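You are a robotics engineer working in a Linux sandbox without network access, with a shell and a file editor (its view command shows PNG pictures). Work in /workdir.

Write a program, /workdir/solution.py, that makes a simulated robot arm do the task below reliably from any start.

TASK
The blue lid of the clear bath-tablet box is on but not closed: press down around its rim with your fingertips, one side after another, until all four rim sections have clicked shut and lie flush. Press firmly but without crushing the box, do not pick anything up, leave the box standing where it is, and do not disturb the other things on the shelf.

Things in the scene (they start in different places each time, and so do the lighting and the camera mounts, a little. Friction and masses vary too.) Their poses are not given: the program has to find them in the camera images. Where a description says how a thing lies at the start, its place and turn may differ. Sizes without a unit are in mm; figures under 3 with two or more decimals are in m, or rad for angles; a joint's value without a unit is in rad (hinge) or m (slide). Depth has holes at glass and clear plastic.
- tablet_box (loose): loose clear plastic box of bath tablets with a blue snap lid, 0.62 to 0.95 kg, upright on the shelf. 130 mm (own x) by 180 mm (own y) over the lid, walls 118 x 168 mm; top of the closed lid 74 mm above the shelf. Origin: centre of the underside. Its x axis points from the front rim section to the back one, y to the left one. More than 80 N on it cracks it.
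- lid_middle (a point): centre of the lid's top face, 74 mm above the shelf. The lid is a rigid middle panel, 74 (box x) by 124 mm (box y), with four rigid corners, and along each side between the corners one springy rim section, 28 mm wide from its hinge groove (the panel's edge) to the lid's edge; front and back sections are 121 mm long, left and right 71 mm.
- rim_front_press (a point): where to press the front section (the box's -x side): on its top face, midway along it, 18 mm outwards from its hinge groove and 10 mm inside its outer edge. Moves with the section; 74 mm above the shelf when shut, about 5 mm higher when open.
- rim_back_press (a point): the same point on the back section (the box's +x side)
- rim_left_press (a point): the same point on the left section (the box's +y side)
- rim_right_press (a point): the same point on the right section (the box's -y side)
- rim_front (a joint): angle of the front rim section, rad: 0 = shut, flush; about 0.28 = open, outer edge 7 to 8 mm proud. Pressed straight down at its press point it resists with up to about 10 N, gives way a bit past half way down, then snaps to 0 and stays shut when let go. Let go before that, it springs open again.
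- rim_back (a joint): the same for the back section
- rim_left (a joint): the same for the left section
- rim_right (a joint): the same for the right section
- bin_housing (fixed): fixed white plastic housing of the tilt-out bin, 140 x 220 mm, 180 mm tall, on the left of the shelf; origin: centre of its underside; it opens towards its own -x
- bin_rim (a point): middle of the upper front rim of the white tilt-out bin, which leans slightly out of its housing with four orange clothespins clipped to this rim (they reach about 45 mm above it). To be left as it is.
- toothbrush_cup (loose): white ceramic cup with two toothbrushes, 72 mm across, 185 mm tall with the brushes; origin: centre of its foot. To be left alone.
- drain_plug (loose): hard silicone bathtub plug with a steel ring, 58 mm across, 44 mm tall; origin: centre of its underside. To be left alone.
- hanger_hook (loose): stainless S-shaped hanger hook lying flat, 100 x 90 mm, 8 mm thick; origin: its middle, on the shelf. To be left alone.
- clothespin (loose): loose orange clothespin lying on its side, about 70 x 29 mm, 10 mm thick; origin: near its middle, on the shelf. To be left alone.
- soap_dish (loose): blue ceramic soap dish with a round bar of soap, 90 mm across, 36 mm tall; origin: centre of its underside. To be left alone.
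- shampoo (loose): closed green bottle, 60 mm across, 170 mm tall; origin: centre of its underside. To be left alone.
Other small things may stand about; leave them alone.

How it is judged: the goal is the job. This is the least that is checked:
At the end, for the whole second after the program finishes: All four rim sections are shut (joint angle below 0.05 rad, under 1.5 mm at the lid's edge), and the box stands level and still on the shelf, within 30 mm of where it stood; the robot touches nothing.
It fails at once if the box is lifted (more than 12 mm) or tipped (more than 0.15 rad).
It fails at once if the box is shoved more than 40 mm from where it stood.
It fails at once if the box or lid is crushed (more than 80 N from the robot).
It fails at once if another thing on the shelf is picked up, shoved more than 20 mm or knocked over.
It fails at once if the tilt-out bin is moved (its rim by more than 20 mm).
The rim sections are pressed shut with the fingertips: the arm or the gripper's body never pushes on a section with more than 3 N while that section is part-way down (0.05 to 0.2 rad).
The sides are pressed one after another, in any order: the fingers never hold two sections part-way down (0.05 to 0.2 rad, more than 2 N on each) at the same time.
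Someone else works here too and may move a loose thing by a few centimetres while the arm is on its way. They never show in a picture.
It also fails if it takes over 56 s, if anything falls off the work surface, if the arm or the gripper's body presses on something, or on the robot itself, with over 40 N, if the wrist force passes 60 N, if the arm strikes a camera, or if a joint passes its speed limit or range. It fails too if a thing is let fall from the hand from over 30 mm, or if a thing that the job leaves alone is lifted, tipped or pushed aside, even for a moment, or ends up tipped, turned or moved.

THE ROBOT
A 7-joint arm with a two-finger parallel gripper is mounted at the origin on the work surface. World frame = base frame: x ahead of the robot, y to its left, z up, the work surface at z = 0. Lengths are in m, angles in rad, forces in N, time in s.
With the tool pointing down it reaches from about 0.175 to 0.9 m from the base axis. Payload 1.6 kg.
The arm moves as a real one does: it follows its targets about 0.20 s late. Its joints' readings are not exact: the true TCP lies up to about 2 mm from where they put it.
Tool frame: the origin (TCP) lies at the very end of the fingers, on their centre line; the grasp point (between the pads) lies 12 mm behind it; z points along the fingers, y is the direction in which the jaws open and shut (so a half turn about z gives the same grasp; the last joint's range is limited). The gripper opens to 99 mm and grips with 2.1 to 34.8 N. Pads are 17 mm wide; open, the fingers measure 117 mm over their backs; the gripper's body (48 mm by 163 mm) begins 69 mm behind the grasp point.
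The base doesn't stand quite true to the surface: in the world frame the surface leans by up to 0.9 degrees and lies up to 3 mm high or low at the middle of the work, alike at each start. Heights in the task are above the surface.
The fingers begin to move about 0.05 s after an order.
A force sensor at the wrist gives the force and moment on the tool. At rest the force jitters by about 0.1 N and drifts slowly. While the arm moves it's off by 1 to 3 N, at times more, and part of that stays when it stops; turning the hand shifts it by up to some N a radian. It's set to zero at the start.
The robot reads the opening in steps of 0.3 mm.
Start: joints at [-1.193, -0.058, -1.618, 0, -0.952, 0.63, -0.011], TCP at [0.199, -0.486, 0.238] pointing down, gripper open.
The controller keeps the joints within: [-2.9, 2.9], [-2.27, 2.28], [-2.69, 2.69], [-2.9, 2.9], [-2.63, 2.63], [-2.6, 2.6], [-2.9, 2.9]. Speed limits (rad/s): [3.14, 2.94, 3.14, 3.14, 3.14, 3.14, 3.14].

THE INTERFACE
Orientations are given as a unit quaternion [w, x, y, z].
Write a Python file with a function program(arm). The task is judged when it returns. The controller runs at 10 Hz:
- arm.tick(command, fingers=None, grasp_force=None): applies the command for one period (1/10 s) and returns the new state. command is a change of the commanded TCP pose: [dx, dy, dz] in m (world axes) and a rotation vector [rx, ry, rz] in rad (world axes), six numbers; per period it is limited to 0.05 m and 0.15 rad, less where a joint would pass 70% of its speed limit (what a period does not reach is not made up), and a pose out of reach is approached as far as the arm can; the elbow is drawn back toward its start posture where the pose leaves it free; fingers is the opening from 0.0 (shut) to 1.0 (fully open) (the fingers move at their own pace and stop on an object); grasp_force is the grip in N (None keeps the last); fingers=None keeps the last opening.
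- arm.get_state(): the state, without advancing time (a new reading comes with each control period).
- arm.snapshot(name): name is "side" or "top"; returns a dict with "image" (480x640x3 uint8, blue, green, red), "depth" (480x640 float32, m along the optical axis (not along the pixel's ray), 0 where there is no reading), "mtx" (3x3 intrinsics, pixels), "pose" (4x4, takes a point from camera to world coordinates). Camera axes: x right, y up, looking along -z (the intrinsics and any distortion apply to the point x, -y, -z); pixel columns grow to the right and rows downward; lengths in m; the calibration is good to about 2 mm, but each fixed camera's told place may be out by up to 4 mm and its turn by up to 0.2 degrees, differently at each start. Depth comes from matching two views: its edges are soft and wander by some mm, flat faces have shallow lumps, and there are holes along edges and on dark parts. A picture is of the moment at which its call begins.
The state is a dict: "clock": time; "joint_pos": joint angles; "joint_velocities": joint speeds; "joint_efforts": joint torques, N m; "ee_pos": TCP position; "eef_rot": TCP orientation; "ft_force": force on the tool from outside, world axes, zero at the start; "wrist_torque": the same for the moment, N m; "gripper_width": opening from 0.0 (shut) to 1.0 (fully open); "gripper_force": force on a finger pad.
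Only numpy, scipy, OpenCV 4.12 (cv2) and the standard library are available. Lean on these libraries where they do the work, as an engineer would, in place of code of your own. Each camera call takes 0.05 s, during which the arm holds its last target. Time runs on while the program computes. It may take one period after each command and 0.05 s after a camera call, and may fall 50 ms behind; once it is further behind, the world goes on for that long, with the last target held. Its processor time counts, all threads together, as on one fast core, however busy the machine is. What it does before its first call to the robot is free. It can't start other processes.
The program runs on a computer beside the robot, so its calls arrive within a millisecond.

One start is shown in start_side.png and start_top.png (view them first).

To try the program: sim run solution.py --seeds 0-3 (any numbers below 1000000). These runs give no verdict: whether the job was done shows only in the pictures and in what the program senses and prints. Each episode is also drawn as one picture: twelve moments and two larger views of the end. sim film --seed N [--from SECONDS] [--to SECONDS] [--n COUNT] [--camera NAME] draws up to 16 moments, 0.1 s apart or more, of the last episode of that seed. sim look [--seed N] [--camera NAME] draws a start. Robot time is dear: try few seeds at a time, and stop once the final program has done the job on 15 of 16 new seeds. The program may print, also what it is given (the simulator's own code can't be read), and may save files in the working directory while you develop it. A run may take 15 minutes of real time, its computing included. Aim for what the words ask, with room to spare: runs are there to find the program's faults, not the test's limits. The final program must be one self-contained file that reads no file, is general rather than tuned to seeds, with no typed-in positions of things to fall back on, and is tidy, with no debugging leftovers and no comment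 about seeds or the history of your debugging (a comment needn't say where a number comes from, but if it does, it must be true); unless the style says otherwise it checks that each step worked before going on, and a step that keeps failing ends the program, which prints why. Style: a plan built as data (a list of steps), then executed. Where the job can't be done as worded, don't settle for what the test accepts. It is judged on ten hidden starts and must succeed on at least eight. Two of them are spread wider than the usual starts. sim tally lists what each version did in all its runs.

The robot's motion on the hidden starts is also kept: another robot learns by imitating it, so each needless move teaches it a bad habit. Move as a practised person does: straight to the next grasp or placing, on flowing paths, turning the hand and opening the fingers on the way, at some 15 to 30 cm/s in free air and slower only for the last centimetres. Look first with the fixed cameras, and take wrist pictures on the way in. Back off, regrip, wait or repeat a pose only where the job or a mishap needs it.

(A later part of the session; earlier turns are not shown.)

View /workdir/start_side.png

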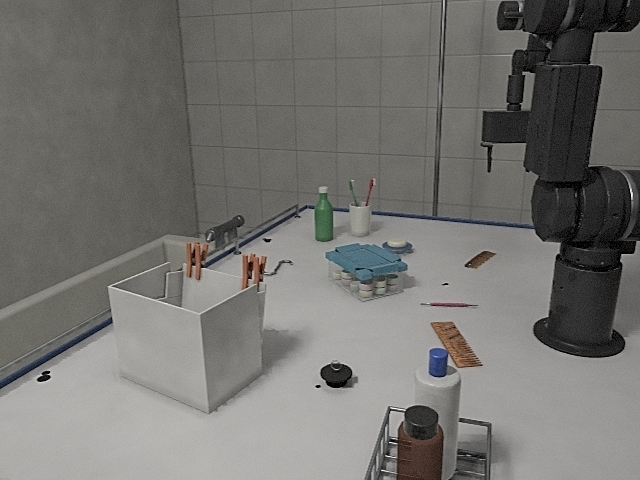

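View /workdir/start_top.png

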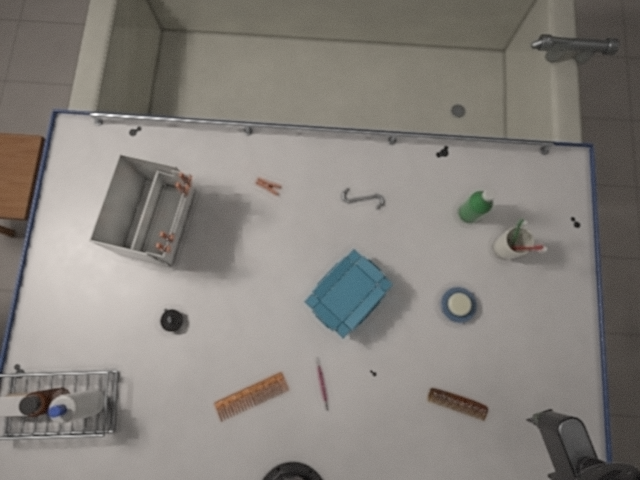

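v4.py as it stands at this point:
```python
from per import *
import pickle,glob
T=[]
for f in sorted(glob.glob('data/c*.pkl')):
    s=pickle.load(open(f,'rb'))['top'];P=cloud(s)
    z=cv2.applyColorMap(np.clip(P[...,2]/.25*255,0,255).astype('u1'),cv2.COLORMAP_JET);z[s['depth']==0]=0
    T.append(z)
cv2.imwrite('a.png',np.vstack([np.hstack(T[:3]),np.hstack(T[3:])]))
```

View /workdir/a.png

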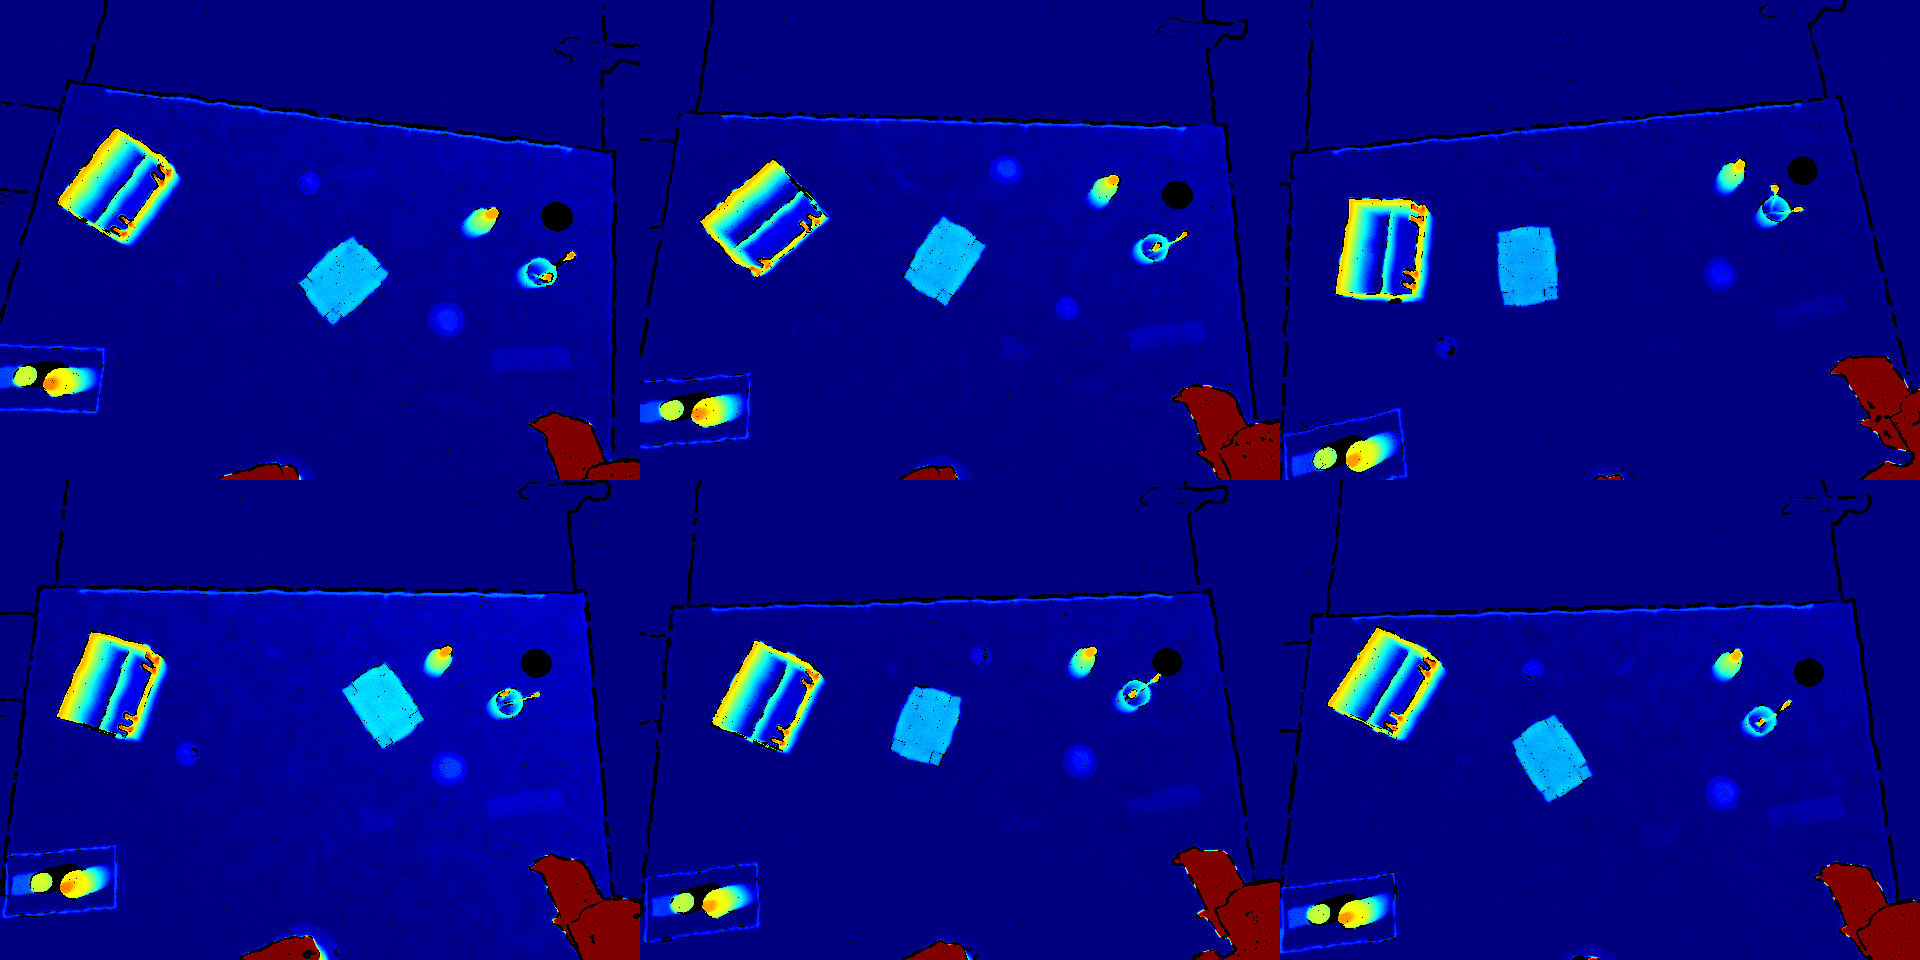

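```bash
cd /workdir; cat > solution.py <<'E'
"""Press the four rim sections of the tablet box's lid shut, one after another.

The fixed cameras find the lid and the tall things around it. A plan (a list of
steps) takes the shut fingertips round the rim. The lid is watched while the
hand travels, and each press is limited and confirmed by the wrist force.
"""
from collections import namedtuple

import cv2
import numpy as np
from scipy.optimize import least_squares
from scipy.spatial.transform import Rotation

UP = np.array([0.0, 0.0, 1.0])

# The lid, in its own frame: origin at the centre of its top face.
LID_HALF = np.array([0.065, 0.090])
LID_HEIGHT = 0.074
SKIRT = 0.014
RIM_WIDTH = 0.028
PRESS_LEVER = 0.018
OPEN_ANGLE = 0.28
# Outward direction of each section, in order round the rim.
SECTIONS = {"front": (-1, 0), "right": (0, -1), "back": (1, 0), "left": (0, 1)}

# The hand as blocks: half thickness, half width, height of underside above the TCP.
HAND_BLOCKS = [(0.012, 0.015, 0.0), (0.015, 0.060, 0.050), (0.024, 0.082, 0.081)]
GOOD_CLEARANCE = 0.05
LEAST_CLEARANCE = 0.006

# Free motion.
PERIOD = 0.1
SPEED = 0.27
ACCELERATION = 0.6
TURN_SPEED = 1.0
HOP = 0.025             # how far a path's control points stand above its ends
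LEAVE_HEIGHT = 0.07
LOOK_INTERVAL = 0.45
MOVED = 0.005           # a larger shift of a press point means the box was moved
BUMP_FORCE = 15.0

# Pressing. The arm is springy, so the target's lead over the TCP bounds the force.
HOVER = 0.011           # above the shut lid, where the slow stroke begins
PRESS_SPEED = 0.015
CREEP_SPEED = 0.003
PRESS_LEAD = 0.004
TOUCH_FORCE = 3.5
CLICK_DROP = 3.0
SEATED_FORCE = 13.0     # ends the stroke after a click
FIRM_FORCE = 24.0       # ends the stroke in any case
LEAST_STROKE = 0.003
MISS_DEPTH = 0.014
GRIP_FORCE = 10.0

ATTEMPTS = 3
TIME_LIMIT = 50.0

Step = namedtuple("Step", "action section yaw arch", defaults=(None, None, 0.0))
Outline = namedtuple("Outline", "shot pixels")


class StepFailed(Exception):
    """A step did not have the result that the plan expects."""


class LidMoved(Exception):
    """The lid was seen in a new place, so the plan is out of date."""


# ------------------------------------------------------------------ geometry

def turn(yaw):
    c, s = np.cos(yaw), np.sin(yaw)
    return np.array([[c, -s, 0.0], [s, c, 0.0], [0.0, 0.0, 1.0]])


def to_world(pose, points):
    """Lid frame to world; a pose is [x, y, z, yaw]."""
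    return points @ turn(pose[3]).T + pose[:3]


def rim_point(section, lever, along=0.0, height=0.0):
    """A lid-frame point `lever` outwards from the section's hinge groove."""
    out = np.array(SECTIONS[section])
    xy = out * (LID_HALF - RIM_WIDTH + lever) + np.abs(out[::-1]) * along
    return np.append(xy, height)


def press_point(pose, section):
    return to_world(pose, rim_point(section, PRESS_LEVER))


def lid_shift(pose, other):
    """The furthest that a press point moves between two poses of the lid."""
    return max(np.linalg.norm(press_point(pose, s) - press_point(other, s)) for s in SECTIONS)


def lid_vertices(open_sections):
    """The points that span the lid's outline."""
    points = [(x * LID_HALF[0], y * LID_HALF[1], z)
              for x in (-1, 1) for y in (-1, 1) for z in (0.0, -SKIRT)]
    c, s = np.cos(OPEN_ANGLE), np.sin(OPEN_ANGLE)
    for section in open_sections:
        half = np.abs(SECTIONS[section][::-1]) @ (LID_HALF - RIM_WIDTH)
        points += [rim_point(section, RIM_WIDTH * c + drop * s, along, RIM_WIDTH * s - drop * c)
                   for along in (-half, half) for drop in (0.0, SKIRT)]
    return np.array(points)


# -------------------------------------------------------------------- vision

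def project(shot, points):
    local = (points - shot["pose"][:3, 3]) @ shot["pose"][:3, :3]
    pixels = (local * [1, -1, -1]) @ shot["mtx"].T
    return pixels[..., :2] / pixels[..., 2:]


def world_points(shot, window=np.s_[0:480, 0:640]):
    """The world point of each pixel in the window, NaN where depth has a hole."""
    k, depth = shot["mtx"], shot["depth"][window]
    depth = np.where(depth > 0, depth, np.nan)
    v, u = np.ogrid[window]
    local = np.dstack([(u - k[0, 2]) / k[0, 0] * depth, (k[1, 2] - v) / k[1, 1] * depth, -depth])
    return cv2.transform(local, shot["pose"][:3])


def lid_coloured(image):
    return cv2.inRange(cv2.cvtColor(image, cv2.COLOR_BGR2HSV), (88, 55, 40), (106, 255, 255)) > 0


def grow(mask, pixels):
    size = 2 * pixels + 1
    return cv2.dilate(mask.astype(np.uint8), np.ones((size, size), np.uint8)) > 0


def rough_lid_pose(shot, points):
    """Find the blue patch of the lid's size and height in the top picture."""
    mask = lid_coloured(shot["image"]) & (np.abs(points[..., 2] - LID_HEIGHT) < 0.025)
    count, labels, stats, _ = cv2.connectedComponentsWithStats(grow(mask, 1).astype(np.uint8))
    for label in 1 + np.argsort(-stats[1:count, cv2.CC_STAT_AREA])[:5]:
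        patch = points[mask & (labels == label)]
        centre, size, angle = cv2.minAreaRect(patch[:, :2].astype(np.float32))
        if np.abs(np.sort(size) - 2 * LID_HALF).max() < 0.03:
            yaw = np.radians(angle) + (np.pi / 2 if size[0] > size[1] else 0.0)
            return np.array([*centre, np.median(patch[:, 2]), yaw])
    raise StepFailed("the top camera does not show the lid")


def lid_window(shot, pose):
    u, v = project(shot, pose[:3]).astype(int)
    return np.s_[max(v - 80, 0):min(v + 80, 480), max(u - 90, 0):min(u + 90, 640)]


def lid_points(shot, pose):
    """The blue points near the lid's top face, in the lid's frame."""
    window = lid_window(shot, pose)
    points = world_points(shot, window)[lid_coloured(shot["image"][window])]
    points = (points - pose[:3]) @ turn(pose[3])
    return points[np.abs(points[:, 2]) < 0.02]


def patch_height(points, centre, half):
    """Median height of the points within a rectangle, NaN if it is hidden."""
    inside = (np.abs(points[:, :2] - centre[:2]) < half).all(axis=1)
    return np.median(points[inside, 2]) if inside.sum() >= 20 else np.nan


def looks_flush(points, section):
    """Whether the section is level with the panel just inside its hinge."""
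    half = np.where(SECTIONS[section], 0.007, 0.028)
    rim = patch_height(points, rim_point(section, PRESS_LEVER), half)
    panel = patch_height(points, rim_point(section, -0.012), half)
    return rim - panel < 0.002


def find_outline(shot, pose):
    """Pixels on the lid's convex outline, without those where something hides it."""
    window = lid_window(shot, pose)
    image, points = shot["image"][window], world_points(shot, window)
    above = points[..., 2] - pose[2]
    near = np.linalg.norm(points[..., :2] - pose[:2], axis=-1) < 0.19
    blue = lid_coloured(image)
    core = (blue & near & (np.abs(above) < 0.02)).astype(np.uint8)
    core = cv2.morphologyEx(core, cv2.MORPH_OPEN, np.ones((3, 3), np.uint8))
    if core.sum() < 60:
        return Outline(shot, np.empty((0, 2)))
    hull = cv2.convexHull(cv2.findNonZero((blue & grow(core, 4)).astype(np.uint8)))
    edge = cv2.polylines(np.zeros_like(core), [hull], True, 1) > 0
    hidden = grow(~blue & ((above > 0.02) | (image.max(axis=-1) < 40)), 4)
    v, u = np.nonzero(edge & ~hidden & grow(blue, 3))
    return Outline(shot, np.column_stack([u + window[1].start, v + window[0].start]).astype(float))


def outline_error(outline, vertices):
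    """Signed distance, in pixels, from each outline pixel to the model's outline."""
    corners = project(outline.shot, vertices)
    corners = corners[cv2.convexHull(corners.astype(np.float32), returnPoints=False)[:, 0]]
    edges = np.roll(corners, -1, axis=0) - corners
    normals = edges[:, ::-1] * [1, -1] / np.linalg.norm(edges, axis=1, keepdims=True)
    return (outline.pixels @ normals.T - (normals * corners).sum(axis=1)).max(axis=1)


def fit_lid(views, guess, open_sections):
    """Fit the lid's place and turn to (outline, camera bias) pairs; None if they leave it open."""
    if sum(len(outline.pixels) for outline, _ in views) < 40:
        return None
    model = lid_vertices(open_sections)
    # Parameters are millimetres: x, y, and the turn as an arc at the lid's corner.
    basis = np.array([[1e-3, 0, 0, 0], [0, 1e-3, 0, 0], [0, 0, 0, 1e-3 / np.hypot(*LID_HALF)]])

    def errors(x):
        return np.concatenate([outline_error(outline, to_world(guess + x @ basis + bias, model))
                               for outline, bias in views])

    fit = least_squares(errors, np.zeros(3), loss="soft_l1", x_scale=20.0,
                        ftol=1e-4, xtol=1e-3, max_nfev=25)
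    matches = np.mean(np.abs(fit.fun) < 1.5) > 0.8
    pinned = np.linalg.svd(fit.jac, compute_uv=False)[-1] > 0.6
    return guess + fit.x @ basis if matches and pinned else None


class Scene:
    """What is known of the lid and of the tall things that the hand must clear."""

    def __init__(self, arm):
        self.arm = arm
        self.open = list(SECTIONS)
        self.lid = None
        self.bias = {}      # per camera: where it sees the lid, less where the lid is taken to be
        self.obstacles = None

    def survey(self):
        """Measure everything afresh; the arm must be out of the top camera's way."""
        top, side = self.arm.snapshot("top"), self.arm.snapshot("side")
        points = world_points(top)
        pose = rough_lid_pose(top, points)
        if self.lid is not None:
            # The lid is alike after a half turn: keep the sections' names.
            pose[3] -= np.pi * np.round((pose[3] - self.lid[3]) / np.pi)
            surface = lid_points(top, pose)
            self.open = [s for s in self.open if not looks_flush(surface, s)]
        from_top = self._measure(top, pose)
        if from_top is None:
            raise StepFailed("the blue patch does not have the lid's outline")
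        from_side = self._measure(side, from_top)
        self.lid, self.bias = from_top.copy(), {}
        if from_side is not None:
            # The side camera is trusted in height and across its line of sight.
            sight = from_top[:2] - side["pose"][:2, 3]
            across = np.array([-sight[1], sight[0]]) / np.linalg.norm(sight)
            gap = from_side - from_top
            self.lid[:3] += 0.5 * np.append(across * (across @ gap[:2]), gap[2])
            self.bias["side"] = from_side - self.lid
        self.bias["top"] = from_top - self.lid
        self.obstacles = self._tall_points(points)

    def _measure(self, shot, guess):
        """The lid's pose as one camera sees it, or None."""
        height = patch_height(lid_points(shot, guess), np.zeros(2), LID_HALF - RIM_WIDTH - 0.006)
        if np.isnan(height):
            return None
        guess = guess + [0.0, 0.0, height, 0.0]
        return fit_lid([(find_outline(shot, guess), 0.0)], guess, self.open)

    def _tall_points(self, points):
        """Points higher than the lid that are not on the robot, one per 10 mm cell."""
        points = points[(points[..., 2] > self.lid[2] + 0.025) & (points[..., 2] < 0.26)]
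        tcp = self.arm.get_state()["ee_pos"]
        on_base = np.linalg.norm(points[:, :2], axis=1) < 0.16
        on_hand = np.linalg.norm(points[:, :2] - tcp[:2], axis=1) < 0.13
        points = points[~on_base & ~(on_hand & (points[:, 2] > tcp[2] - 0.03))]
        points = points[np.argsort(-points[:, 2])]
        cells = np.round(points[:, :2] / 0.01) @ [1000, 1]
        return points[np.unique(cells, return_index=True)[1]]

    def watch(self):
        """Check the lid's place; a second camera is used only if the first leaves doubt."""
        views, pose = [], None
        for name, bias in self.bias.items():
            views.append((find_outline(self.arm.snapshot(name), self.lid + bias), bias))
            pose = fit_lid(views, self.lid, self.open)
            if pose is not None and lid_shift(pose, self.lid) < MOVED:
                return
        if pose is not None:
            print(f"The box has moved by {1000 * lid_shift(pose, self.lid):.0f} mm.")
            self.lid = pose
            raise LidMoved


# -------------------------------------------------------------------- motion

def curve(start, velocity, goal, arch, count=60):
    """A path that carries on from the present velocity and comes straight down on the goal."""
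    lead = start + 0.25 * velocity + 0.5 * arch * UP
    lead[2] = max(lead[2], goal[2] + HOP)
    drop = goal + (max(HOP, 0.7 * (start[2] - goal[2])) + arch) * UP
    t = np.linspace(0.0, 1.0, count)[:, None]
    return (1 - t) ** 3 * start + 3 * t * (1 - t) * ((1 - t) * lead + t * drop) + t ** 3 * goal


def yaw_profile(start, goal, count):
    """Turn smoothly on the way and be done before the path's end."""
    t = np.minimum(np.linspace(0.0, 1.2, count), 1.0)
    return start + (goal - start) * t * t * (3 - 2 * t)


def clearance(path, yaws, obstacles):
    """The least distance between the hand and the obstacles along a path."""
    offset = obstacles[None] - path[:, None]
    c, s = np.cos(yaws)[:, None], np.sin(yaws)[:, None]
    x = np.abs(c * offset[..., 0] + s * offset[..., 1])
    y = np.abs(c * offset[..., 1] - s * offset[..., 0])
    squares = [np.maximum(x - thick, 0) ** 2 + np.maximum(y - wide, 0) ** 2
               + np.maximum(under - offset[..., 2], 0) ** 2 for thick, wide, under in HAND_BLOCKS]
    return np.sqrt(np.min(squares, initial=GOOD_CLEARANCE ** 2))


class Hand:
    """The downward-pointing hand with shut fingers, and its commanded pose."""

    def __init__(self, arm):
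        self.arm = arm
        state = arm.get_state()
        self.position = np.array(state["ee_pos"])
        self.velocity = np.zeros(3)
        x_axis = Rotation.from_quat(np.roll(state["eef_rot"], -1)).apply([1.0, 0.0, 0.0])
        self.yaw = np.arctan2(x_axis[1], x_axis[0])
        self.home, self.home_yaw = self.position.copy(), self.yaw

    def command(self, position, yaw=None):
        yaw = self.yaw if yaw is None else yaw
        change = position - self.position
        state = self.arm.tick([*change, 0.0, 0.0, yaw - self.yaw], fingers=0.0, grasp_force=GRIP_FORCE)
        self.position, self.yaw, self.velocity = position, yaw, change / PERIOD
        return state

    def follow(self, path, yaw, end_speed=0.0, watch=None):
        """Run along a path with even acceleration, calling `watch` now and then."""
        yaws = yaw_profile(self.yaw, yaw, len(path))
        lengths = np.linalg.norm(np.diff(path, axis=0), axis=1)
        run = np.cumsum(lengths) - lengths / 2
        rising = np.sqrt(self.velocity @ self.velocity + 2 * ACCELERATION * run)
        falling = np.sqrt(end_speed ** 2 + 2 * ACCELERATION * (lengths.sum() - run))
        spans = lengths / np.minimum(np.minimum(rising, falling), SPEED)
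        times = np.append(0.0, np.cumsum(np.maximum(spans, np.abs(np.diff(yaws)) / TURN_SPEED)))
        ticks = np.linspace(0.0, times[-1], max(round(times[-1] / PERIOD), 1) + 1)[1:]
        looks = range(len(ticks) - LAST_LOOK, 0, -LOOK_TICKS)
        for i, t in enumerate(ticks):
            position = np.array([np.interp(t, times, axis) for axis in path.T])
            state = self.command(position, np.interp(t, times, yaws))
            # In the first ticks the force of the last press is still fading.
            if i >= 3 and np.linalg.norm(state["ft_force"]) > BUMP_FORCE:
                raise StepFailed("the hand met something on its way")
            if watch and i in looks:
                watch()


# ---------------------------------------------------------------------- plan

def make_plan(hand, scene):
    """Go round the open sections from the nearest, with one turn of the hand for all."""
    hovers = {s: press_point(scene.lid, s) + HOVER * UP for s in scene.open}
    first = min(hovers, key=lambda s: np.linalg.norm(hovers[s] - hand.position))
    ring = [s for s in SECTIONS if s in hovers]
    order = ring[ring.index(first):] + ring[:ring.index(first)]
    hops = [curve(hovers[a] - HOVER * UP, np.zeros(3), hovers[b], 0.0, 7)
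            for a, b in zip(order, order[1:])]
    round_trip = np.vstack(hops + [hovers[s] - HOVER * UP for s in order])

    # Hand yaws square to the lid or in between, which the wrist reaches with room to spare.
    yaws = scene.lid[3] + np.radians(np.arange(0, 180, 15))
    yaws = hand.home_yaw + (yaws - hand.home_yaw + np.pi / 3) % np.pi - np.pi / 3
    best = (np.inf, 0.0, None, None)
    for arch in (0.0, 0.06, 0.14):
        way_in = curve(hand.position, hand.velocity, hovers[first], arch, 20)
        path = np.vstack([way_in, round_trip])
        offsets = scene.obstacles[:, None, :2] - path[None, :, :2]
        obstacles = scene.obstacles[(np.linalg.norm(offsets, axis=-1) < 0.14).any(axis=1)]
        for yaw in yaws:
            effort = abs(yaw - hand.yaw) + abs(np.sin(2 * (yaw - scene.lid[3]))) + 10 * arch
            if effort >= best[0]:
                continue
            profile = np.append(yaw_profile(hand.yaw, yaw, len(way_in)), [yaw] * len(round_trip))
            room = clearance(path, profile, obstacles)
            cost = effort + 12 * (1 - room / GOOD_CLEARANCE) ** 2
            if cost < best[0]:
                best = (cost, room, yaw, arch)
    _, room, yaw, arch = best
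    if room < LEAST_CLEARANCE:
        raise StepFailed("there is no room for the hand beside the box")

    plan = []
    for section in order:
        plan += [Step("reach", section, yaw, arch if section == first else 0.0), Step("press", section)]
    return plan + [Step("leave")]


# --------------------------------------------------------------------- steps

def reach(hand, scene, step):
    """Bring the fingertips just above a section's press point."""
    goal = press_point(scene.lid, step.section) + HOVER * UP
    path = curve(hand.position, hand.velocity, goal, step.arch)
    hand.follow(path, step.yaw, PRESS_SPEED, scene.watch)


def press(hand, scene, step):
    """Push straight down until the section has given way and is seated, then unload it."""
    state = hand.arm.get_state()
    rest = state["ft_force"][2]
    peak, clicked, touch_height = 0.0, False, None
    while True:
        slack = PRESS_LEAD - (state["ee_pos"][2] - hand.position[2])
        stroke = np.clip(slack, CREEP_SPEED * PERIOD, PRESS_SPEED * PERIOD)
        state = hand.command(hand.position - stroke * UP)
        height, force = state["ee_pos"][2], state["ft_force"][2] - rest
        if touch_height is None and force > TOUCH_FORCE:
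            touch_height = height
        sunk = 0.0 if touch_height is None else touch_height - height
        peak = max(peak, force)
        clicked |= peak > TOUCH_FORCE and force < peak - CLICK_DROP
        seated = force > (SEATED_FORCE if clicked and sunk > LEAST_STROKE else FIRM_FORCE)
        if seated or hand.position[2] < scene.lid[2] - MISS_DEPTH - PRESS_LEAD:
            break
    hand.command(hand.position + (height + 0.001 - hand.position[2]) * UP)

    if not seated:
        raise StepFailed(f"the fingertips found no firm stop at the {step.section} section")
    if sunk < LEAST_STROKE:
        raise StepFailed(f"the {step.section} section did not give way")
    scene.open.remove(step.section)
    scene.correct_height(height, step.section)
    print(f"{step.section}: shut, {1000 * sunk:.1f} mm stroke, {force:.0f} N, "
          f"{'click felt' if clicked else 'no click felt'}")


def leave(hand, scene, step):
    """Lift the fingertips clear of the lid."""
    hand.follow(np.linspace(hand.position, hand.position + LEAVE_HEIGHT * UP, 30), hand.yaw)


def back_off(hand):
    """After a failed step, rise and swing aside so that the top camera sees the lid."""
    way = hand.home - hand.position
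    if np.linalg.norm(way) < 0.01:
        return
    aside = hand.position + way * min(1.0, 0.28 / np.linalg.norm(way))
    aside[2] = hand.home[2]
    hand.velocity = np.zeros(3)
    hand.follow(curve(aside, hand.velocity, hand.position, 0.06)[::-1], hand.yaw)
    for _ in range(2):
        hand.command(hand.position)


ACTIONS = {"reach": reach, "press": press, "leave": leave}


def execute(hand, scene):
    """Run the plan, and plan anew on the move whenever the box is seen to have moved."""
    while scene.open:
        try:
            for step in make_plan(hand, scene):
                if hand.arm.get_state()["clock"] > TIME_LIMIT:
                    raise StepFailed("time is running out")
                ACTIONS[step.action](hand, scene, step)
        except LidMoved:
            continue


def program(arm):
    hand, scene = Hand(arm), Scene(arm)
    for _ in range(ATTEMPTS):
        try:
            scene.survey()
            execute(hand, scene)
            print("All four rim sections are shut.")
            return
        except StepFailed as failure:
            print(f"Step failed: {failure}.")
            back_off(hand)
    print(f"Giving up; still open: {', '.join(scene.open)}.")
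E
python3 - <<'E'
s=open('solution.py').read()
s=s.replace("LOOK_INTERVAL = 0.45\n","LOOK_TICKS = 5          # periods between looks at the lid\nLAST_LOOK = 3           # periods between the last look and the path's end\n")
s=s.replace("    scene.correct_height(height, step.section)\n","    scene.correct_height(height)\n")
s=s.replace('''    def watch(self):''','''    def correct_height(self, height):
        """Take the lid's height from touch; what the cameras see stays as it is."""
        change = np.array([0.0, 0.0, height - self.lid[2], 0.0])
        self.lid = self.lid + change
        self.bias = {name: bias - change for name, bias in self.bias.items()}

    def watch(self):''')
open('solution.py','w').write(s)
E
cat > t1.py <<'E'
import pickle,glob,time,numpy as np,solution as S
np.set_printoptions(precision=4,suppress=True,linewidth=160)
class A:
    def __init__(s,D):s.D=D
    def snapshot(s,n):return s.D[n]
    def get_state(s):return s.D['state']
ls=S.least_squares
def L(*a,**k):
    f=ls(*a,**k);print('     n',len(f.fun),'x',f.x.round(1),'in %.2f mean %.2f sv %.2f nfev %d'%(np.mean(abs(f.fun)<1.5),f.fun.mean(),np.linalg.svd(f.jac,compute_uv=False)[-1],f.nfev));return f
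S.least_squares=L
if __name__=='__main__':
  for f in sorted(glob.glob('data/c*.pkl')):
    a=A(pickle.load(open(f,'rb')));sc=S.Scene(a);h=S.Hand(a);t=time.process_time();sc.survey();t1=time.process_time();p=S.make_plan(h,sc)
    print(f,sc.lid,sc.bias,len(sc.obstacles),'t %.3f %.3f'%(t1-t,time.process_time()-t1),p[0],np.degrees(p[0].yaw-h.yaw))
    pts=S.lid_points(a.D['top'],sc.lid+sc.bias['top'])
    print('  rim',[round(1e3*(S.patch_height(pts,S.rim_point(s,.018),np.where(S.SECTIONS[s],.007,.028))-S.patch_height(pts,S.rim_point(s,-.012),np.where(S.SECTIONS[s],.007,.028))),1) for s in S.SECTIONS])
    for d in([.03,.02,0,.15],[-.02,.045,0,-.2]):
        l=sc.lid.copy();b=sc.bias['side'];g=l+d
        r=S.fit_lid([(S.find_outline(a.D['side'],g+b),b)],g,sc.open);print('   recover',None if r is None else S.lid_shift(r,l))
  shots,log=pickle.load(open('ex/e0.pkl','rb'))
  a=A({'state':shots[0][1],'top':shots[0][2],'side':shots[0][3]});sc=S.Scene(a);sc.survey()
  for t,s,tp,sd in shots:
    print(t);op=list(S.SECTIONS)[(t>10)+(t>15)+(t>19)+(t>23):]
    for n,x in(('side',sd),('top',tp)):
        r=S.fit_lid([(S.find_outline(x,sc.lid+sc.bias[n]),sc.bias[n])],sc.lid,op)
  pts=S.lid_points(tp,sc.lid+sc.bias['top'])
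  print('  rim',[round(1e3*(S.patch_height(pts,S.rim_point(s,.018),np.where(S.SECTIONS[s],.007,.028))-S.patch_height(pts,S.rim_point(s,-.012),np.where(S.SECTIONS[s],.007,.028))),1) for s in S.SECTIONS])
E
python3 t1.py
```

```text
     n 193 x [-2.6  0.6 -3.6] in 0.89 mean -0.36 sv 1.37 nfev 4
     n 140 x [-1.2  3.1 -4.2] in 0.99 mean -0.18 sv 0.83 nfev 4
data/c0_3141.pkl [ 0.5018 -0.073   0.0768  0.8759] {'side': array([-0.0012,  0.0031, -0.0007, -0.0382]), 'top': array([0.    , 0.    , 0.0007, 0.    ])} 394 t 2.256 0.004 Step(action='reach', section='front', yaw=np.float64(2.446647570567789), arch=0.0) 27.904671571655143
  rim [np.float64(4.9), np.float64(4.7), np.float64(5.3), np.float64(4.0)]
     n 140 x [-30.  -20.  -16.7] in 0.99 mean -0.18 sv 0.83 nfev 8
   recover 2.81865056628288e-07
     n 140 x [ 20.  -45.   22.2] in 0.99 mean -0.18 sv 0.83 nfev 8
   recover 5.053524778186744e-07
     n 199 x [-3.5 -1.5  1.9] in 0.93 mean -0.08 sv 1.45 nfev 4
     n 161 x [-2.1  2.9 -1.4] in 0.96 mean -0.09 sv 0.92 nfev 6
data/c1_9865.pkl [0.5433 0.0076 0.0735 1.0194] {'side': array([-0.0018,  0.0031, -0.0035, -0.0126]), 'top': array([0.0004, 0.0002, 0.0035, 0.    ])} 398 t 0.280 0.004 Step(action='reach', section='front', yaw=np.float64(2.590189708742696), arch=0.0) 36.13278978510082
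  rim [np.float64(5.0), np.float64(3.5), np.float64(2.8), np.float64(3.8)]
     n 161 x [-30.  -20.  -16.7] in 0.96 mean -0.09 sv 0.92 nfev 8
   recover 4.749091359895385e-07
     n 161 x [ 19.9 -45.   22.5] in 0.96 mean -0.09 sv 0.92 nfev 8
   recover 0.0002393217924940488
     n 240 x [ 0.8 -1.   1.9] in 0.88 mean -0.33 sv 1.64 nfev 4
     n 149 x [ 4.1 -3.3 -0.7] in 0.96 mean -0.13 sv 0.83 nfev 5
data/c2_3854.pkl [0.5605 0.1431 0.0721 1.5822] {'side': array([ 0.0031, -0.0038,  0.0004, -0.006 ]), 'top': array([-0.001 , -0.0005, -0.0004,  0.    ])} 417 t 0.902 0.005 Step(action='reach', section='front', yaw=np.float64(1.582159849248981), arch=0.0) -21.62611709098
  rim [np.float64(6.5), np.float64(4.3), np.float64(2.0), np.float64(3.2)]
     n 149 x [-30.  -20.  -16.7] in 0.96 mean -0.13 sv 0.83 nfev 10
   recover 9.172563870036105e-08
     n 149 x [ 20.1 -45.   21.7] in 0.95 mean -0.13 sv 0.83 nfev 9
   recover 0.0003868827994358635
     n 193 x [-5.2  3.1 -0.9] in 0.87 mean -0.26 sv 1.33 nfev 6
     n 153 x [ 4.9  2.  -1.1] in 0.99 mean 0.03 sv 0.64 nfev 5
data/c3_855.pkl [ 0.6174 -0.1901  0.0815  2.1723] {'side': array([ 0.0025,  0.001 , -0.0033, -0.0097]), 'top': array([-0.0025, -0.001 ,  0.0033,  0.    ])} 389 t 0.050 0.004 Step(action='reach', section='left', yaw=np.float64(2.1722978560626443), arch=0.0) 12.186914185872471
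  rim [np.float64(4.4), np.float64(3.7), np.float64(2.9), np.float64(2.0)]
     n 153 x [-30.  -20.  -16.7] in 0.99 mean 0.03 sv 0.64 nfev 8
   recover 1.2584529395374017e-06
     n 153 x [ 20.  -45.   22.2] in 0.99 mean 0.03 sv 0.64 nfev 8
   recover 7.12629449998655e-07
     n 219 x [-1.9  0.9  0.3] in 0.89 mean -0.45 sv 1.41 nfev 4
     n 151 x [ 4.   2.9 -4.7] in 0.99 mean -0.09 sv 0.84 nfev 6
data/c4_8098.pkl [0.587  0.0453 0.0753 1.2323] {'side': array([ 0.0018,  0.0019,  0.0003, -0.042 ]), 'top': array([-0.0022, -0.0011, -0.0003,  0.    ])} 410 t 0.232 0.005 Step(action='reach', section='front', yaw=np.float64(1.2323177510519259), arch=0.0) -41.672582316678174
  rim [np.float64(2.1), np.float64(3.1), np.float64(3.2), np.float64(3.9)]
     n 151 x [-30.  -20.  -16.7] in 0.99 mean -0.09 sv 0.84 nfev 8
   recover 1.142256898787713e-07
     n 151 x [ 20.  -45.   22.2] in 0.99 mean -0.09 sv 0.84 nfev 8
   recover 2.8303286012389526e-07
     n 203 x [-2.5 -1.   0.5] in 0.90 mean -0.33 sv 1.40 nfev 4
     n 187 x [-1.7  5.  -2.8] in 0.92 mean -0.39 sv 0.89 nfev 5
data/c5_6969.pkl [0.5258 0.0836 0.0742 2.1138] {'side': array([-0.0019,  0.0049, -0.0006, -0.025 ]), 'top': array([-0.0002, -0.0001,  0.0006,  0.    ])} 424 t 0.238 0.005 Step(action='reach', section='left', yaw=np.float64(2.1137972659910913), arch=0.06) 8.8329807979321
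  rim [np.float64(4.9), np.float64(5.7), np.float64(3.5), np.float64(4.8)]
     n 187 x [-29.8 -19.9 -17. ] in 0.95 mean -0.39 sv 0.88 nfev 7
   recover 0.0004360891998228242
     n 187 x [ 20.2 -44.9  21.8] in 0.95 mean -0.39 sv 0.88 nfev 8
   recover 0.0004367525026385918
     n 199 x [-3.5 -1.5  1.9] in 0.93 mean -0.08 sv 1.45 nfev 4
     n 161 x [-1.6  3.2 -1.6] in 0.96 mean -0.12 sv 0.92 nfev 5
0
     n 161 x [-0.  0. -0.] in 0.96 mean -0.12 sv 0.92 nfev 2
     n 199 x [-0. -0.  0.] in 0.93 mean -0.08 sv 1.45 nfev 2
0.7333
     n 161 x [-0.2  0.3  0.1] in 0.96 mean -0.12 sv 0.92 nfev 3
     n 199 x [-0.  -0.3 -0.5] in 0.94 mean -0.03 sv 1.48 nfev 3
1.1333
     n 160 x [-0.1  0.8  0.2] in 0.95 mean -0.14 sv 0.85 nfev 3
     n 199 x [ 0.1  0.  -0.2] in 0.92 mean -0.06 sv 1.48 nfev 3
1.5333
     n 161 x [-0.6  0.3  0.1] in 0.96 mean -0.07 sv 0.92 nfev 4
     n 199 x [-0.  -0.3 -0.4] in 0.93 mean -0.07 sv 1.48 nfev 3
1.9333
     n 161 x [-0.   0.3 -0.4] in 0.96 mean -0.21 sv 0.90 nfev 3
     n 199 x [ 0. -0. -0.] in 0.93 mean -0.09 sv 1.45 nfev 3
2.3333
     n 163 x [-0.6  0.6  0.3] in 0.96 mean -0.09 sv 0.93 nfev 4
     n 199 x [-0.1 -0.3 -0.5] in 0.92 mean -0.03 sv 1.49 nfev 3
2.7333
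     n 162 x [-0.8  1.1  1.5] in 0.96 mean -0.06 sv 0.88 nfev 5
     n 126 x [ 0.2 -0.2  0.6] in 0.93 mean -0.03 sv 1.08 nfev 3
3.1333
     n 169 x [-0.4  0.3 -0.2] in 0.96 mean -0.14 sv 0.90 nfev 3
     n 72 x [-0.7 -0.9 -1.4] in 0.90 mean -0.32 sv 0.92 nfev 4
3.5333
     n 160 x [ 0.  -0.1 -0.3] in 0.96 mean -0.13 sv 0.91 nfev 3
3.9333
     n 161 x [-0.7  0.3 -0.1] in 0.96 mean -0.10 sv 0.92 nfev 4
5.0333
     n 148 x [-0.4  0.3 -0.3] in 0.95 mean -0.14 sv 0.88 nfev 3
10.2333
     n 160 x [ 0.3  0.9 -0.1] in 0.96 mean -0.24 sv 0.96 nfev 4
     n 80 x [ 0.9 -0.5  0.9] in 0.96 mean 0.20 sv 1.04 nfev 4
15.4333
     n 161 x [ 0.2  0.5 -0.3] in 0.97 mean -0.11 sv 1.04 nfev 3
     n 103 x [-1.3 -0.2  0.4] in 0.92 mean -0.30 sv 0.94 nfev 4
19.3333
     n 161 x [ 1.8  2.1 -0.6] in 0.98 mean 0.09 sv 0.97 nfev 4
     n 77 x [-1.6 -0.3  1.6] in 0.96 mean -0.16 sv 0.78 nfev 4
23.4333
     n 179 x [-0.3  3.7 -0.9] in 0.93 mean 0.32 sv 0.98 nfev 4
     n 187 x [-0.5 -0.4 -0.5] in 0.95 mean -0.12 sv 1.71 nfev 3
  rim [np.float64(-1.1), np.float64(-0.5), np.float64(-2.1), np.float64(-2.1)]
```

```bash
cd /workdir; cat > t2.py <<'E'
import pickle,glob,numpy as np,solution as S,cv2
from scipy.optimize import least_squares
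from t1 import A
S.least_squares=least_squares
items=[];ims=[]
for f in sorted(glob.glob('data/c*.pkl')):
    a=A(pickle.load(open(f,'rb')));sc=S.Scene(a);sc.survey()
    for n in sc.bias:items.append((S.find_outline(a.D[n],sc.lid+sc.bias[n]),sc.lid+sc.bias[n],list(S.SECTIONS)))
    o=sc.obstacles;print(o[(o[:,0]<.4)&(o[:,1]<0)].round(3), o[:,2].max())
shots,log=pickle.load(open('ex/e0.pkl','rb'))
a=A({'state':shots[0][1],'top':shots[0][2],'side':shots[0][3]});sc=S.Scene(a);sc.survey()
for n,x in(('side',shots[-1][3]),('top',shots[-1][2])):items.append((S.find_outline(x,sc.lid+sc.bias[n]),sc.lid+sc.bias[n],[]))
for o,p,op in items[0:4]+items[-2:]:
    u,v=S.project(o.shot,p[:3]).astype(int);im=cv2.resize(o.shot['image'][v-52:v+52,u-52:u+52],None,fx=6,fy=6,interpolation=cv2.INTER_CUBIC)
    g=lambda x:((x-[u-52,v-52]+.5)*6).astype(np.int32)
    for q in g(o.pixels):cv2.circle(im,tuple(map(int,q)),1,(0,255,255),-1)
    cv2.polylines(im,[cv2.convexHull(g(S.project(o.shot,S.to_world(p,S.lid_vertices(op)))))],True,(0,0,255));ims.append(im)
cv2.imwrite('a.png',np.vstack([np.hstack(ims[:3]),np.hstack(ims[3:])]))
E
python3 t2.py
```

View /workdir/a.png

```text
[[ 0.258 -0.621  0.154]] 0.21091782561493422
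[[ 0.089 -0.588  0.12 ]
 [ 0.098 -0.579  0.134]
 [ 0.099 -0.57   0.156]
 [ 0.107 -0.548  0.204]
 [ 0.172 -0.536  0.171]
 [ 0.191 -0.682  0.138]
 [ 0.191 -0.675  0.146]
 [ 0.198 -0.642  0.199]
 [ 0.201 -0.633  0.225]
 [ 0.198 -0.55   0.12 ]
 [ 0.204 -0.539  0.14 ]
 [ 0.202 -0.527  0.173]
 [ 0.207 -0.521  0.183]
 [ 0.212 -0.515  0.193]
 [ 0.265 -0.602  0.1  ]
 [ 0.265 -0.591  0.104]
 [ 0.264 -0.505  0.205]
 [ 0.265 -0.597  0.105]
 [ 0.265 -0.591  0.113]
 [ 0.266 -0.581  0.15 ]
 [ 0.268 -0.554  0.199]] 0.2247381733109286
[[ 0.039 -0.609  0.128]
 [ 0.045 -0.592  0.137]
 [ 0.047 -0.588  0.124]
 [ 0.059 -0.638  0.103]
 [ 0.064 -0.628  0.125]
 [ 0.055 -0.571  0.167]
 [ 0.061 -0.558  0.198]
 [ 0.071 -0.613  0.155]
 [ 0.075 -0.529  0.241]
 [ 0.077 -0.598  0.169]
 [ 0.083 -0.587  0.193]
 [ 0.09  -0.571  0.225]
 [ 0.107 -0.576  0.117]
 [ 0.11  -0.567  0.147]
 [ 0.112 -0.565  0.144]
 [ 0.118 -0.551  0.175]
 [ 0.13  -0.561  0.111]
 [ 0.138 -0.539  0.16 ]
 [ 0.138 -0.519  0.189]
 [ 0.147 -0.525  0.201]
 [ 0.146 -0.52   0.202]
 [ 0.183 -0.55   0.13 ]
 [ 0.192 -0.678  0.108]
 [ 0.185 -0.673  0.157]
 [ 0.192 -0.647  0.161]
 [ 0.194 -0.514  0.204]
 [ 0.197 -0.675  0.111]
 [ 0.204 -0.662  0.131]
 [ 0.197 -0.645  0.162]
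 [ 0.203 -0.634  0.178]
 [ 0.202 -0.549  0.111]
 [ 0.204 -0.533  0.148]
 [ 0.205 -0.515  0.191]
 [ 0.208 -0.629  0.186]
 [ 0.205 -0.521  0.176]
 [ 0.213 -0.506  0.206]
 [ 0.243 -0.604  0.2  ]
 [ 0.242 -0.475  0.201]
 [ 0.257 -0.543  0.1  ]] 0.2414318178613405
[[ 0.104 -0.569  0.148]
 [ 0.107 -0.564  0.155]
 [ 0.12  -0.561  0.108]
 [ 0.12  -0.554  0.128]
 [ 0.131 -0.549  0.144]
 [ 0.13  -0.536  0.167]
 [ 0.13  -0.533  0.18 ]
 [ 0.139 -0.533  0.184]
 [ 0.141 -0.523  0.202]
 [ 0.151 -0.558  0.139]
 [ 0.154 -0.538  0.189]
 [ 0.159 -0.534  0.195]
 [ 0.171 -0.718  0.12 ]
 [ 0.2   -0.525  0.176]
 [ 0.205 -0.514  0.201]
 [ 0.255 -0.604  0.139]
 [ 0.249 -0.491  0.202]
 [ 0.257 -0.59   0.161]
 [ 0.26  -0.571  0.195]
 [ 0.261 -0.551  0.124]
 [ 0.265 -0.532  0.17 ]] 0.21287393122250342
[[ 0.05  -0.551  0.124]
 [ 0.06  -0.616  0.116]
 [ 0.057 -0.55   0.145]
 [ 0.061 -0.532  0.169]
 [ 0.069 -0.615  0.111]
 [ 0.069 -0.608  0.128]
 [ 0.071 -0.516  0.209]
 [ 0.076 -0.585  0.176]
 [ 0.085 -0.585  0.163]
 [ 0.089 -0.576  0.142]
 [ 0.087 -0.572  0.199]
 [ 0.091 -0.563  0.18 ]
 [ 0.096 -0.555  0.191]
 [ 0.113 -0.571  0.106]
 [ 0.109 -0.545  0.199]
 [ 0.12  -0.555  0.144]
 [ 0.133 -0.558  0.125]
 [ 0.132 -0.553  0.127]
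 [ 0.127 -0.54   0.169]
 [ 0.129 -0.535  0.192]
 [ 0.134 -0.521  0.193]
 [ 0.142 -0.537  0.176]
 [ 0.135 -0.529  0.167]
 [ 0.136 -0.518  0.203]
 [ 0.139 -0.515  0.198]
 [ 0.146 -0.527  0.2  ]
 [ 0.18  -0.557  0.108]
 [ 0.187 -0.546  0.129]
 [ 0.189 -0.531  0.166]
 [ 0.195 -0.523  0.18 ]
 [ 0.215 -0.534  0.129]
 [ 0.219 -0.648  0.125]
 [ 0.224 -0.644  0.129]
 [ 0.222 -0.617  0.18 ]
 [ 0.221 -0.54   0.108]
 [ 0.22  -0.519  0.165]
 [ 0.219 -0.509  0.19 ]
 [ 0.228 -0.607  0.196]
 [ 0.228 -0.519  0.157]
 [ 0.225 -0.506  0.194]
 [ 0.23  -0.502  0.198]
 [ 0.253 -0.621  0.141]
 [ 0.255 -0.635  0.109]
 [ 0.259 -0.606  0.112]
 [ 0.261 -0.597  0.151]
 [ 0.26  -0.594  0.182]
 [ 0.26  -0.582  0.128]
 [ 0.261 -0.572  0.143]] 0.20904869247142122
[[ 0.108 -0.569  0.101]
 [ 0.11  -0.563  0.123]
 [ 0.116 -0.552  0.142]
 [ 0.125 -0.535  0.174]
 [ 0.123 -0.535  0.188]
 [ 0.126 -0.531  0.192]
 [ 0.144 -0.526  0.194]
 [ 0.181 -0.709  0.135]
 [ 0.185 -0.546  0.116]
 [ 0.19  -0.542  0.121]
 [ 0.195 -0.522  0.172]
 [ 0.205 -0.654  0.116]
 [ 0.211 -0.652  0.114]
 [ 0.209 -0.627  0.164]
 [ 0.215 -0.534  0.118]
 [ 0.217 -0.633  0.145]
 [ 0.222 -0.616  0.174]
 [ 0.219 -0.607  0.196]
 [ 0.222 -0.519  0.144]
 [ 0.225 -0.514  0.15 ]
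 [ 0.228 -0.599  0.203]
 [ 0.243 -0.478  0.204]
 [ 0.257 -0.595  0.111]
 [ 0.257 -0.545  0.11 ]
 [ 0.26  -0.526  0.158]
 [ 0.259 -0.517  0.168]] 0.20792469295143468
```

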